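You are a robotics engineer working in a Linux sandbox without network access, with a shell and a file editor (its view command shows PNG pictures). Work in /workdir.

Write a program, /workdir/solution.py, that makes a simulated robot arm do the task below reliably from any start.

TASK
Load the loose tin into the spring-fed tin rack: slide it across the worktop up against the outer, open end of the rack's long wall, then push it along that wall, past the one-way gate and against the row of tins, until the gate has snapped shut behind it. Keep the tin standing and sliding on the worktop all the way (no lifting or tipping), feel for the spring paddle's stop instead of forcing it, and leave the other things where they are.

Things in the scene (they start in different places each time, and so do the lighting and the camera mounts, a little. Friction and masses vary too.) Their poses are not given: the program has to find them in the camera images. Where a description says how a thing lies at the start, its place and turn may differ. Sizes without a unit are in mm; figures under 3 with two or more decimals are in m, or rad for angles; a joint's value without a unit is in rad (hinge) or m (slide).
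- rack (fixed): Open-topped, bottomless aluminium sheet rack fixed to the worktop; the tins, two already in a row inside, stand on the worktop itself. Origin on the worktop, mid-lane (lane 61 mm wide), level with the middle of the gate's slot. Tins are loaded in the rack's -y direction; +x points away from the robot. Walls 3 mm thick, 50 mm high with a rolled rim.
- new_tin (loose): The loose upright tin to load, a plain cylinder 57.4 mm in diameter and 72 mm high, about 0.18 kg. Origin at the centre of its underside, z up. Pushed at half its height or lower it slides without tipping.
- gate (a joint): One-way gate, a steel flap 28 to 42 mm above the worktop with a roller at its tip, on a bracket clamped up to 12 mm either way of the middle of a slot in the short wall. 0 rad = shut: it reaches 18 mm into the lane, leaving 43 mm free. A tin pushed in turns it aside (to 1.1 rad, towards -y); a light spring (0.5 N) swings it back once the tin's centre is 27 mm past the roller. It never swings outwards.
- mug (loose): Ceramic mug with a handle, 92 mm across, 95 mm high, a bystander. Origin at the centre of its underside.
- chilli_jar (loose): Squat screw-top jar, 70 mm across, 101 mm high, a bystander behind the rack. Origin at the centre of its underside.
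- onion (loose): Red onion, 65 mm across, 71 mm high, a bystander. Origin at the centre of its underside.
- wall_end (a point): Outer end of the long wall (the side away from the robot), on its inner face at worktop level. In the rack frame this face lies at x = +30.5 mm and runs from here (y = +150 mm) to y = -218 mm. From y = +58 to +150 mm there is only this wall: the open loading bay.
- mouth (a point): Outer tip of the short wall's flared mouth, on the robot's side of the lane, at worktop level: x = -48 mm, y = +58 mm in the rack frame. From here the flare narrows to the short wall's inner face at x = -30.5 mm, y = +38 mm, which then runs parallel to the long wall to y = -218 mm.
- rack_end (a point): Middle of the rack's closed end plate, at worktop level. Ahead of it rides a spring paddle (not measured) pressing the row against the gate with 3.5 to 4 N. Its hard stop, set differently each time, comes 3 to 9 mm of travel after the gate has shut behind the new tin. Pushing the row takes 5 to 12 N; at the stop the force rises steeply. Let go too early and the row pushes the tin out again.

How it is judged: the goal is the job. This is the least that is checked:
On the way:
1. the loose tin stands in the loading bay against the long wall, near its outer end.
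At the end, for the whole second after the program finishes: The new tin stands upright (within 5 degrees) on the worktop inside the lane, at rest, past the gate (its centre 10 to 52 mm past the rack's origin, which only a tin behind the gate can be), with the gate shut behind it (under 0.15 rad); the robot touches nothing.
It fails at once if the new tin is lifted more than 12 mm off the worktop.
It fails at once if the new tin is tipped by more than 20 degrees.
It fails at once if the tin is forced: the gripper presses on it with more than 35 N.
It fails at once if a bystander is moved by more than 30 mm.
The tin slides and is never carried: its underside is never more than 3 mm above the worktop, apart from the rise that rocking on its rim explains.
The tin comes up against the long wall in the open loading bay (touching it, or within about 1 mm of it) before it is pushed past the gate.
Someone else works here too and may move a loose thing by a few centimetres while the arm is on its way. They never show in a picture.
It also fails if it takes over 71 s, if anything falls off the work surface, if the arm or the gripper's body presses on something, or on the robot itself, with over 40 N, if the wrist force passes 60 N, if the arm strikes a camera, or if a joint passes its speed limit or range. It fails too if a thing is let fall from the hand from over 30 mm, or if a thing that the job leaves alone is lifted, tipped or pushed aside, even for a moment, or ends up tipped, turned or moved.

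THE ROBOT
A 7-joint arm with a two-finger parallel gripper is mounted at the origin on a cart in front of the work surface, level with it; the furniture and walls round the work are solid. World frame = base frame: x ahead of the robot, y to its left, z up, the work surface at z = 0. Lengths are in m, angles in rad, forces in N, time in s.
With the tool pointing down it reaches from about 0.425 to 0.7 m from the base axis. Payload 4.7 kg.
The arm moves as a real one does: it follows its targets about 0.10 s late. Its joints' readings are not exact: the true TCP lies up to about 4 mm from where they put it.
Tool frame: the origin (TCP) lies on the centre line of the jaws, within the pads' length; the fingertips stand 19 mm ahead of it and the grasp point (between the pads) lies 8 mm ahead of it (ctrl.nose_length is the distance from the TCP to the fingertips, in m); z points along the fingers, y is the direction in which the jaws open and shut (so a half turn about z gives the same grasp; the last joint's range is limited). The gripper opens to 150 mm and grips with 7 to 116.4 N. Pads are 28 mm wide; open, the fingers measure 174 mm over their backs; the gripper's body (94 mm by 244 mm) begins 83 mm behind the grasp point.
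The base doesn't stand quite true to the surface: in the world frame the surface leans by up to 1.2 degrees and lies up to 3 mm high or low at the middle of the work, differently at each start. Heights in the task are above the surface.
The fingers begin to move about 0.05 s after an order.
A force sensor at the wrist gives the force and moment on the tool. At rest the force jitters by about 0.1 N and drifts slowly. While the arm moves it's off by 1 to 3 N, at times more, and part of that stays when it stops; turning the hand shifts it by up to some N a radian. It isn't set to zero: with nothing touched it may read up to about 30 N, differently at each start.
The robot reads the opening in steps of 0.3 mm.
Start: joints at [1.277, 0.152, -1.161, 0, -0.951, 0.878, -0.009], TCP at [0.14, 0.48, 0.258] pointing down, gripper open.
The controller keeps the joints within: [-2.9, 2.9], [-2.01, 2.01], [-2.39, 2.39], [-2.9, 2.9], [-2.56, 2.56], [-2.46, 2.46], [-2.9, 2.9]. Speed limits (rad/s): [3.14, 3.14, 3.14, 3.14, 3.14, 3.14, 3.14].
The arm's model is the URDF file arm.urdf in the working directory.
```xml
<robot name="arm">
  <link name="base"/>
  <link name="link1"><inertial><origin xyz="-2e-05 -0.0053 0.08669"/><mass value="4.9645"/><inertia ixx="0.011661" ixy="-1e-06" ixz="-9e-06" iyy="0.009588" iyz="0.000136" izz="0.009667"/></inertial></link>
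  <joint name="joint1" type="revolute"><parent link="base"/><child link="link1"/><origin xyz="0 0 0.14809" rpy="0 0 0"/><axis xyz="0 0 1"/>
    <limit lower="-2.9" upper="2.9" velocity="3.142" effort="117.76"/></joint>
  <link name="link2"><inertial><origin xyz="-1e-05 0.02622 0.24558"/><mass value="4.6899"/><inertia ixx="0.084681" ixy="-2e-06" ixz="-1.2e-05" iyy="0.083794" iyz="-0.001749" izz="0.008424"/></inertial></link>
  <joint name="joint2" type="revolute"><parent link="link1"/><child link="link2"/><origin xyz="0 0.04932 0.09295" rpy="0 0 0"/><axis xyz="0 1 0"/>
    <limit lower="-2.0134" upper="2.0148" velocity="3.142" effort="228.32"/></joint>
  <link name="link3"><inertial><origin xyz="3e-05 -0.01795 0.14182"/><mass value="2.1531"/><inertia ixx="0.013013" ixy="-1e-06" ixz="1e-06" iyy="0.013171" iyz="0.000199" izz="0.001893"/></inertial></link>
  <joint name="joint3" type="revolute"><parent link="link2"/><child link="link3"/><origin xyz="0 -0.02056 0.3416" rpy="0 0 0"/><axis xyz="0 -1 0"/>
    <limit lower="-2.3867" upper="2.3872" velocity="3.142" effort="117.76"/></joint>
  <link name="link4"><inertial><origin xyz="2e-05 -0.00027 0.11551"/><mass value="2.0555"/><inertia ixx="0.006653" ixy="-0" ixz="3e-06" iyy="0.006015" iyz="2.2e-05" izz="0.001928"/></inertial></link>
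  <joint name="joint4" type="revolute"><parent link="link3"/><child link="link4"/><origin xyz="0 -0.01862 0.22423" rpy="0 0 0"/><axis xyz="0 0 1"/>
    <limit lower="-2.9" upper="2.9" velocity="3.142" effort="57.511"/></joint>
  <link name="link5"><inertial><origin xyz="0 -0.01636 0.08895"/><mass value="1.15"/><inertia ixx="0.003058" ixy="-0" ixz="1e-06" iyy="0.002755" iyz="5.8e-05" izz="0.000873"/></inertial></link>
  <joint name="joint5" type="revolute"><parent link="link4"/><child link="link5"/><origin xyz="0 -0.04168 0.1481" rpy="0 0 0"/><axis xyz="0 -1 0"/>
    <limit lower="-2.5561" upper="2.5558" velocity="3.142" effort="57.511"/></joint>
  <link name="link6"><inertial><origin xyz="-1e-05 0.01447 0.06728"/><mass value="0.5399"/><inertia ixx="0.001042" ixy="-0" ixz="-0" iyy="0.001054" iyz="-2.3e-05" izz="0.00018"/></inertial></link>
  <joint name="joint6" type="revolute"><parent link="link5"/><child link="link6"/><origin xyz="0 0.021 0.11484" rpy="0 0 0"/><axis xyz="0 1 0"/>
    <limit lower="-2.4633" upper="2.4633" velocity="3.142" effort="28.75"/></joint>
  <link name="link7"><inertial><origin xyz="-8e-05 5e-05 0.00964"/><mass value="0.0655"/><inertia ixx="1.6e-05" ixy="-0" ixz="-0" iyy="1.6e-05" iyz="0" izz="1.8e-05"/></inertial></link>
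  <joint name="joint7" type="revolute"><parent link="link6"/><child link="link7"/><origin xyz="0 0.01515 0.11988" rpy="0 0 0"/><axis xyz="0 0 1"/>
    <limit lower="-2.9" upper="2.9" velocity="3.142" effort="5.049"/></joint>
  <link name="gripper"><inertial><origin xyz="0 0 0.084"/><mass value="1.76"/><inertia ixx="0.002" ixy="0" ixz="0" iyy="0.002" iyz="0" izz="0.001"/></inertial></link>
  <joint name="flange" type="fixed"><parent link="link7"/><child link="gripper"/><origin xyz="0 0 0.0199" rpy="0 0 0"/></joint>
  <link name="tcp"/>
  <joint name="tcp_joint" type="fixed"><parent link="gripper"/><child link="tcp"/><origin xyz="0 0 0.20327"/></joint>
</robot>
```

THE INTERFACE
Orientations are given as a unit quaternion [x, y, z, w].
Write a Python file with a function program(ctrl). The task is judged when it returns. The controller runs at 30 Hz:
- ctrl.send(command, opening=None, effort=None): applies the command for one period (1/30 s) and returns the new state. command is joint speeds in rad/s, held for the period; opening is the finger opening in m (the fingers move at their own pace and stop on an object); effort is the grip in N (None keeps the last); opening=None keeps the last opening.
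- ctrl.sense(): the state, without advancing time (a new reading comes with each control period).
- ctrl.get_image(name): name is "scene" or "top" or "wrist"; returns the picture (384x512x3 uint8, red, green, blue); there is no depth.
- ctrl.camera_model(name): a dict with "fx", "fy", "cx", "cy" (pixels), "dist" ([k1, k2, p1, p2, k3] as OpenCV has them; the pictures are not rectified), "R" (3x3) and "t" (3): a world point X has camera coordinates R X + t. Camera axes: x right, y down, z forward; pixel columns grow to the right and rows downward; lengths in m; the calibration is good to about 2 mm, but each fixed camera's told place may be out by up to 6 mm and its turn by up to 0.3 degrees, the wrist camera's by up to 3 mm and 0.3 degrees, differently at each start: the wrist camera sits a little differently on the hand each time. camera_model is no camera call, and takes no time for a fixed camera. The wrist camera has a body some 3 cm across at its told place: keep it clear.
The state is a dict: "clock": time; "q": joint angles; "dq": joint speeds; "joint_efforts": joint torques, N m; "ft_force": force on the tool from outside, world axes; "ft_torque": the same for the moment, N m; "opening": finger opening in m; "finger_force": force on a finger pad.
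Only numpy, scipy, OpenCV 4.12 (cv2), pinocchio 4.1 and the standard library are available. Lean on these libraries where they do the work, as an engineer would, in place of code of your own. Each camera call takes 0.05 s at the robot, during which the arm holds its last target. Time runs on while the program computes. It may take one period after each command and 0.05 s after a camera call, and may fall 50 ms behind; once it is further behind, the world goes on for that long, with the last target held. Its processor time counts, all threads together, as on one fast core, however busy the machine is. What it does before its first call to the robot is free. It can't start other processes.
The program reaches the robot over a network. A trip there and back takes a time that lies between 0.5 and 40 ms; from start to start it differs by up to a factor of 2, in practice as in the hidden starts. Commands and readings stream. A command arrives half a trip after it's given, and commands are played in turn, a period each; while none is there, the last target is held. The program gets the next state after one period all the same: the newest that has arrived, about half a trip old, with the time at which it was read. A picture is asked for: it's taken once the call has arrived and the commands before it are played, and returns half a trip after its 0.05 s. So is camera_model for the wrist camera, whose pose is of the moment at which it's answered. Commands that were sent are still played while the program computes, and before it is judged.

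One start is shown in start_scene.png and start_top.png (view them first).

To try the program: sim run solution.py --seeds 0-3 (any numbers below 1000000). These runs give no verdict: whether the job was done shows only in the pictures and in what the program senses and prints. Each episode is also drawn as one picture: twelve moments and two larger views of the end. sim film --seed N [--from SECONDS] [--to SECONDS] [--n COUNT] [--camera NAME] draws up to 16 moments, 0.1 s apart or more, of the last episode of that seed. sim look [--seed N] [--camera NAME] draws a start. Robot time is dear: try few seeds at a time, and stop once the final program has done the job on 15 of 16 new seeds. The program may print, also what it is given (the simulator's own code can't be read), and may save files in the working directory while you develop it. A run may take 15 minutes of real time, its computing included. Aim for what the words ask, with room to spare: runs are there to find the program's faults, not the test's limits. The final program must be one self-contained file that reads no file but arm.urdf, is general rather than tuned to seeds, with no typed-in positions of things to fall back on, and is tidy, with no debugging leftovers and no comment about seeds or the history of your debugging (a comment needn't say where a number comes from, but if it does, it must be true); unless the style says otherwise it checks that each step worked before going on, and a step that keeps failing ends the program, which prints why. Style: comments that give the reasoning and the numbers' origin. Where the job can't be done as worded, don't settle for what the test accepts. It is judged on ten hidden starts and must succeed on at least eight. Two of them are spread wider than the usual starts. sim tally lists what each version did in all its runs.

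View /workdir/start_scene.png

View /workdir/start_top.png

```bash
cd /workdir; ls -la; cat arm.urdf | head -80; sim --help; sim run --help; sim look --help; sim film --help; nproc; python3 -V
```

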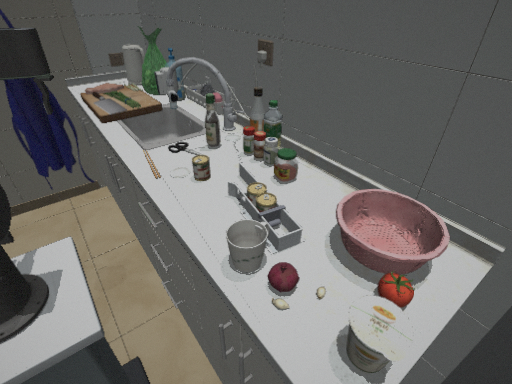

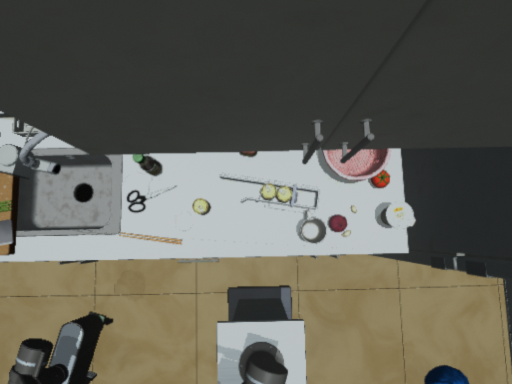

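```text
total 528
drwxr-xr-x  3 agent agent   4096 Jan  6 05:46 .
drwxr-xr-x 23 root  root    4096 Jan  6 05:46 ..
-rw-r--r--  1 agent agent   3478 Jan  1  1970 arm.urdf
drwxr-xr-x  2 agent agent   4096 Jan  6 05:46 pics
-rw-r--r--  1 agent agent 318905 Jan  1  1970 start_scene.png
-rw-r--r--  1 agent agent 202644 Jan  1  1970 start_top.png
<robot name="arm">
  <link name="base"/>
  <link name="link1"><inertial><origin xyz="-2e-05 -0.0053 0.08669"/><mass value="4.9645"/><inertia ixx="0.011661" ixy="-1e-06" ixz="-9e-06" iyy="0.009588" iyz="0.000136" izz="0.009667"/></inertial></link>
  <joint name="joint1" type="revolute"><parent link="base"/><child link="link1"/><origin xyz="0 0 0.14809" rpy="0 0 0"/><axis xyz="0 0 1"/>
    <limit lower="-2.9" upper="2.9" velocity="3.142" effort="117.76"/></joint>
  <link name="link2"><inertial><origin xyz="-1e-05 0.02622 0.24558"/><mass value="4.6899"/><inertia ixx="0.084681" ixy="-2e-06" ixz="-1.2e-05" iyy="0.083794" iyz="-0.001749" izz="0.008424"/></inertial></link>
  <joint name="joint2" type="revolute"><parent link="link1"/><child link="link2"/><origin xyz="0 0.04932 0.09295" rpy="0 0 0"/><axis xyz="0 1 0"/>
    <limit lower="-2.0134" upper="2.0148" velocity="3.142" effort="228.32"/></joint>
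  <link name="link3"><inertial><origin xyz="3e-05 -0.01795 0.14182"/><mass value="2.1531"/><inertia ixx="0.013013" ixy="-1e-06" ixz="1e-06" iyy="0.013171" iyz="0.000199" izz="0.001893"/></inertial></link>
  <joint name="joint3" type="revolute"><parent link="link2"/><child link="link3"/><origin xyz="0 -0.02056 0.3416" rpy="0 0 0"/><axis xyz="0 -1 0"/>
    <limit lower="-2.3867" upper="2.3872" velocity="3.142" effort="117.76"/></joint>
  <link name="link4"><inertial><origin xyz="2e-05 -0.00027 0.11551"/><mass value="2.0555"/><inertia ixx="0.006653" ixy="-0" ixz="3e-06" iyy="0.006015" iyz="2.2e-05" izz="0.001928"/></inertial></link>
  <joint name="joint4" type="revolute"><parent link="link3"/><child link="link4"/><origin xyz="0 -0.01862 0.22423" rpy="0 0 0"/><axis xyz="0 0 1"/>
    <limit lower="-2.9" upper="2.9" velocity="3.142" effort="57.511"/></joint>
  <link name="link5"><inertial><origin xyz="0 -0.01636 0.08895"/><mass value="1.15"/><inertia ixx="0.003058" ixy="-0" ixz="1e-06" iyy="0.002755" iyz="5.8e-05" izz="0.000873"/></inertial></link>
  <joint name="joint5" type="revolute"><parent link="link4"/><child link="link5"/><origin xyz="0 -0.04168 0.1481" rpy="0 0 0"/><axis xyz="0 -1 0"/>
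    <limit lower="-2.5561" upper="2.5558" velocity="3.142" effort="57.511"/></joint>
  <link name="link6"><inertial><origin xyz="-1e-05 0.01447 0.06728"/><mass value="0.5399"/><inertia ixx="0.001042" ixy="-0" ixz="-0" iyy="0.001054" iyz="-2.3e-05" izz="0.00018"/></inertial></link>
  <joint name="joint6" type="revolute"><parent link="link5"/><child link="link6"/><origin xyz="0 0.021 0.11484" rpy="0 0 0"/><axis xyz="0 1 0"/>
    <limit lower="-2.4633" upper="2.4633" velocity="3.142" effort="28.75"/></joint>
  <link name="link7"><inertial><origin xyz="-8e-05 5e-05 0.00964"/><mass value="0.0655"/><inertia ixx="1.6e-05" ixy="-0" ixz="-0" iyy="1.6e-05" iyz="0" izz="1.8e-05"/></inertial></link>
  <joint name="joint7" type="revolute"><parent link="link6"/><child link="link7"/><origin xyz="0 0.01515 0.11988" rpy="0 0 0"/><axis xyz="0 0 1"/>
    <limit lower="-2.9" upper="2.9" velocity="3.142" effort="5.049"/></joint>
  <link name="gripper"><inertial><origin xyz="0 0 0.084"/><mass value="1.76"/><inertia ixx="0.002" ixy="0" ixz="0" iyy="0.002" iyz="0" izz="0.001"/></inertial></link>
  <joint name="flange" type="fixed"><parent link="link7"/><child link="gripper"/><origin xyz="0 0 0.0199" rpy="0 0 0"/></joint>
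  <link name="tcp"/>
  <joint name="tcp_joint" type="fixed"><parent link="gripper"/><child link="tcp"/><origin xyz="0 0 0.20327"/></joint>
</robot>usage: sim [-h] {run,look,film,tally} ...

positional arguments:
  {run,look,film,tally}

options:
  -h, --help            show this help message and exit
usage: sim run [-h] [--seeds SEEDS] [--film] program

positional arguments:
  program

options:
  -h, --help     show this help message and exit
  --seeds SEEDS
  --film
usage: sim look [-h] [--seed SEED] [--camera CAMERA]

options:
  -h, --help       show this help message and exit
  --seed SEED
  --camera CAMERA
usage: sim film [-h] [--seed SEED] [--from START] [--to STOP] [--n N]
                [--camera CAMERA]

options:
  -h, --help       show this help message and exit
  --seed SEED
  --from START
  --to STOP
  --n N
  --camera CAMERA
4
Python 3.13.15
```

```bash
cd /workdir; for s in 0 1 2 3; do sim look --seed $s; done; sim look --seed 0 --camera wrist; ls pics; sim tally
```

```text
picture: /workdir/pics/look_1.png
picture: /workdir/pics/look_2.png
picture: /workdir/pics/look_3.png
picture: /workdir/pics/look_4.png
picture: /workdir/pics/look_5.png
look_1.png
look_2.png
look_3.png
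look_4.png
look_5.png
no runs yet
```

```bash
cd /workdir; python3 -c "
import cv2,numpy as np
for i in range(1,6): print(cv2.imread(f'pics/look_{i}.png').shape)
"
```

View /workdir/pics/look_1.png

View /workdir/pics/look_5.png

```text
(384, 512, 3)
(384, 512, 3)
(384, 512, 3)
(384, 512, 3)
(384, 512, 3)
```

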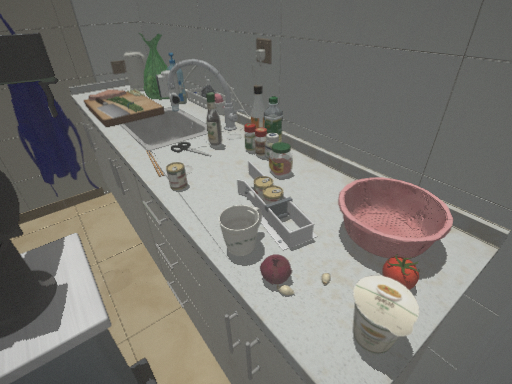

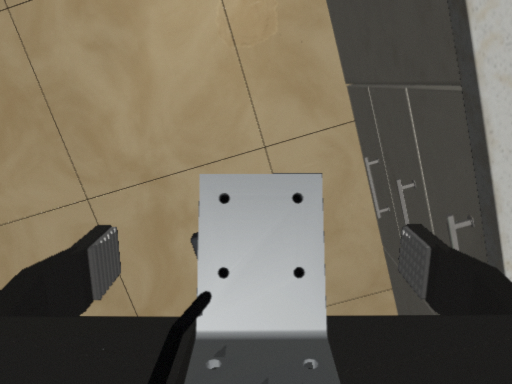

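```bash
cd /workdir; mkdir -p dev; cat > dev/probe0.py <<'E'
import numpy as np, pickle, time, os, glob
import pinocchio as pin
def program(ctrl):
    d={}
    for n in ("scene","top","wrist"):
        d[n]=(ctrl.get_image(n),ctrl.camera_model(n))
    d['s']=ctrl.sense()
    print(d['s'], ctrl.nose_length, [a for a in dir(ctrl) if not a.startswith('_')])
    m=pin.buildModelFromUrdf('arm.urdf');dd=m.createData();pin.framesForwardKinematics(m,dd,np.array(d['s']['q']))
    T=dd.oMf[m.getFrameId('tcp')];print(T)
    for n in ("scene","top","wrist"):
        c=d[n][1];R=np.array(c['R']);t=np.array(c['t']);print(n,c,-R.T@t)
    print('cam in tool',T.rotation.T@(-R.T@t-T.translation),T.rotation.T@R.T)
    for i in range(45): s=ctrl.send(np.zeros(7),opening=0.0,effort=20)
    print(s)
    for n in ("scene","top","wrist"):
        d[n+'2']=(ctrl.get_image(n),ctrl.camera_model(n))
    k=len(glob.glob('dev/p0_*.pkl'))
    pickle.dump(d,open(f'dev/p0_{k}.pkl','wb'))
E
sim run dev/probe0.py --seeds 0; for s in 0 1 2 3 4 5 6 7 8 9 10 11; do sim look --seed $s --camera top; done; ls dev
```

```text
seed 0: ran (3.14 s)
  peaks (forces smoothed over 0.04 s; joint_speed as a share of its limit): {'wrist_N': 0.17, 'joint_speed': 0.0}
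  printed:
    {'clock': 0.1667, 'q': array([ 1.27765231,  0.15841416, -1.16071437,  0.00445734, -0.95603805,
            0.87383322, -0.00931918]), 'dq': array([ 0.00024385, -0.00283517, -0.00021703, -0.00109441, -0.00037829,
           -0.00063856,  0.00104468]), 'joint_efforts': array([-8.81842690e-02, -2.90473954e+01,  3.46000164e+01, -9.28811112e-01,
            2.65371320e+00,  2.94709359e-01, -1.22764764e-02]), 'ft_force': array([  3.58759666,   6.70073173, -11.10085648]), 'ft_torque': array([ 0.27033889, -0.01596964,  0.08187429]), 'finger_force': 0.0, 'opening': 0.14985} 0.019 ['Unreachable', 'camera_model', 'get_image', 'nose_length', 'send', 'sense']
      R =
      -0.278925   -0.960292 -0.00626584
      -0.960285    0.278961 -0.00584836
     0.00736407  0.00438573   -0.999963
      p = 0.138098 0.480037 0.253655
    
    scene {'fx': 285.741432356355, 'fy': 285.741432356355, 'cx': 255.24463829500505, 'cy': 189.64800294371133, 'dist': array([-0.01043094,  0.        ,  0.        ,  0.        ,  0.        ]), 'R': array([[ 0.79063248, -0.61128823, -0.03502826],
           [-0.35885549, -0.416267  , -0.83543074],
           [ 0.49610787,  0.67308876, -0.54847835]]), 't': array([-0.50286941,  0.24127221,  0.59221888])} [ 0.1903623  -0.60558037  0.50877081]
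    top {'fx': 359.0322722457387, 'fy': 359.0322722457387, 'cx': 258.7728469955244, 'cy': 185.92000450484664, 'dist': array([-0.02349442,  0.        ,  0.        ,  0.        ,  0.        ]), 'R': array([[ 0.00263926, -0.99995524, -0.00908628],
           [-0.99138294, -0.00142639, -0.1309879 ],
           [ 0.13096907,  0.0093537 , -0.99134233]]), 't': array([2.56704970e-04, 6.41548161e-01, 1.26958665e+00])} [ 0.46974264 -0.01070354  1.34263236]
    wrist {'fx': 400.5084454680471, 'fy': 400.5084454680471, 'cx': 258.9786288656278, 'cy': 194.45304651874284, 'dist': array([-0.02562354,  0.        ,  0.        ,  0.        ,  0.        ]), 'R': array([[ 0.96014203, -0.27947573, -0.00453982],
           [-0.26916878, -0.92886604,  0.25447208],
           [-0.07533566, -0.24310736, -0.96706946]]), 't': array([0.00297092, 0.44942395, 0.56904867])} [0.16098805 0.55662487 0.43595723]
    cam in tool [-0.07858858  0.0001836  -0.18288718] [[ 5.34847209e-04  9.68927657e-01  2.47343705e-01]
     [-9.99999844e-01  4.79139185e-04  2.85416267e-04]
     [ 1.58035653e-04 -2.47343820e-01  9.68927763e-01]]
    {'clock': 1.6667, 'q': array([ 1.27765275,  0.15839385, -1.16061925,  0.00443475, -0.95604199,
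            0.87385521, -0.00931143]), 'dq': array([-8.61494576e-04,  7.05899867e-04, -1.35783565e-06,  1.52956410e-04,
            2.59179069e-03,  1.47583751e-03,  1.55271032e-03]), 'joint_efforts': array([-9.60808874e-02, -2.90559154e+01,  3.46324721e+01, -9.46966513e-01,
            2.67493837e+00,  2.95590398e-01, -3.52318859e-03]), 'ft_force': array([  3.58659969,   6.49567087, -11.27482126]), 'ft_torque': array([ 0.28341726, -0.03496335,  0.09426179]), 'finger_force': 0.0, 'opening': 0.000333}
seed 0 drawn, picture: /workdir/pics/film_1_0.png
1 run
picture: /workdir/pics/look_6.png
picture: /workdir/pics/look_7.png
picture: /workdir/pics/look_8.png
picture: /workdir/pics/look_9.png
picture: /workdir/pics/look_10.png
picture: /workdir/pics/look_11.png
picture: /workdir/pics/look_12.png
picture: /workdir/pics/look_13.png
picture: /workdir/pics/look_14.png
picture: /workdir/pics/look_15.png
picture: /workdir/pics/look_16.png
picture: /workdir/pics/look_17.png
p0_0.pkl
probe0.py
```

```bash
cd /workdir; python3 -c "
import cv2,numpy as np,pickle
ims=[cv2.resize(cv2.imread(f'pics/look_{i}.png')[125:275,130:380],None,fx=2.4,fy=2.4,interpolation=cv2.INTER_CUBIC) for i in range(6,18)]
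cv2.imwrite('dev/m.png',np.vstack([np.hstack(ims[i:i+3]) for i in range(0,12,3)]))
d=pickle.load(open('dev/p0_0.pkl','rb'))
cv2.imwrite('dev/m2.png',np.vstack([np.hstack([d[n+k][0] for n in ('scene','top','wrist')]) for k in ('','2')])[:,:,::-1])
"
```

View /workdir/dev/m.png

View /workdir/dev/m2.png

View /workdir/pics/film_1_0.png

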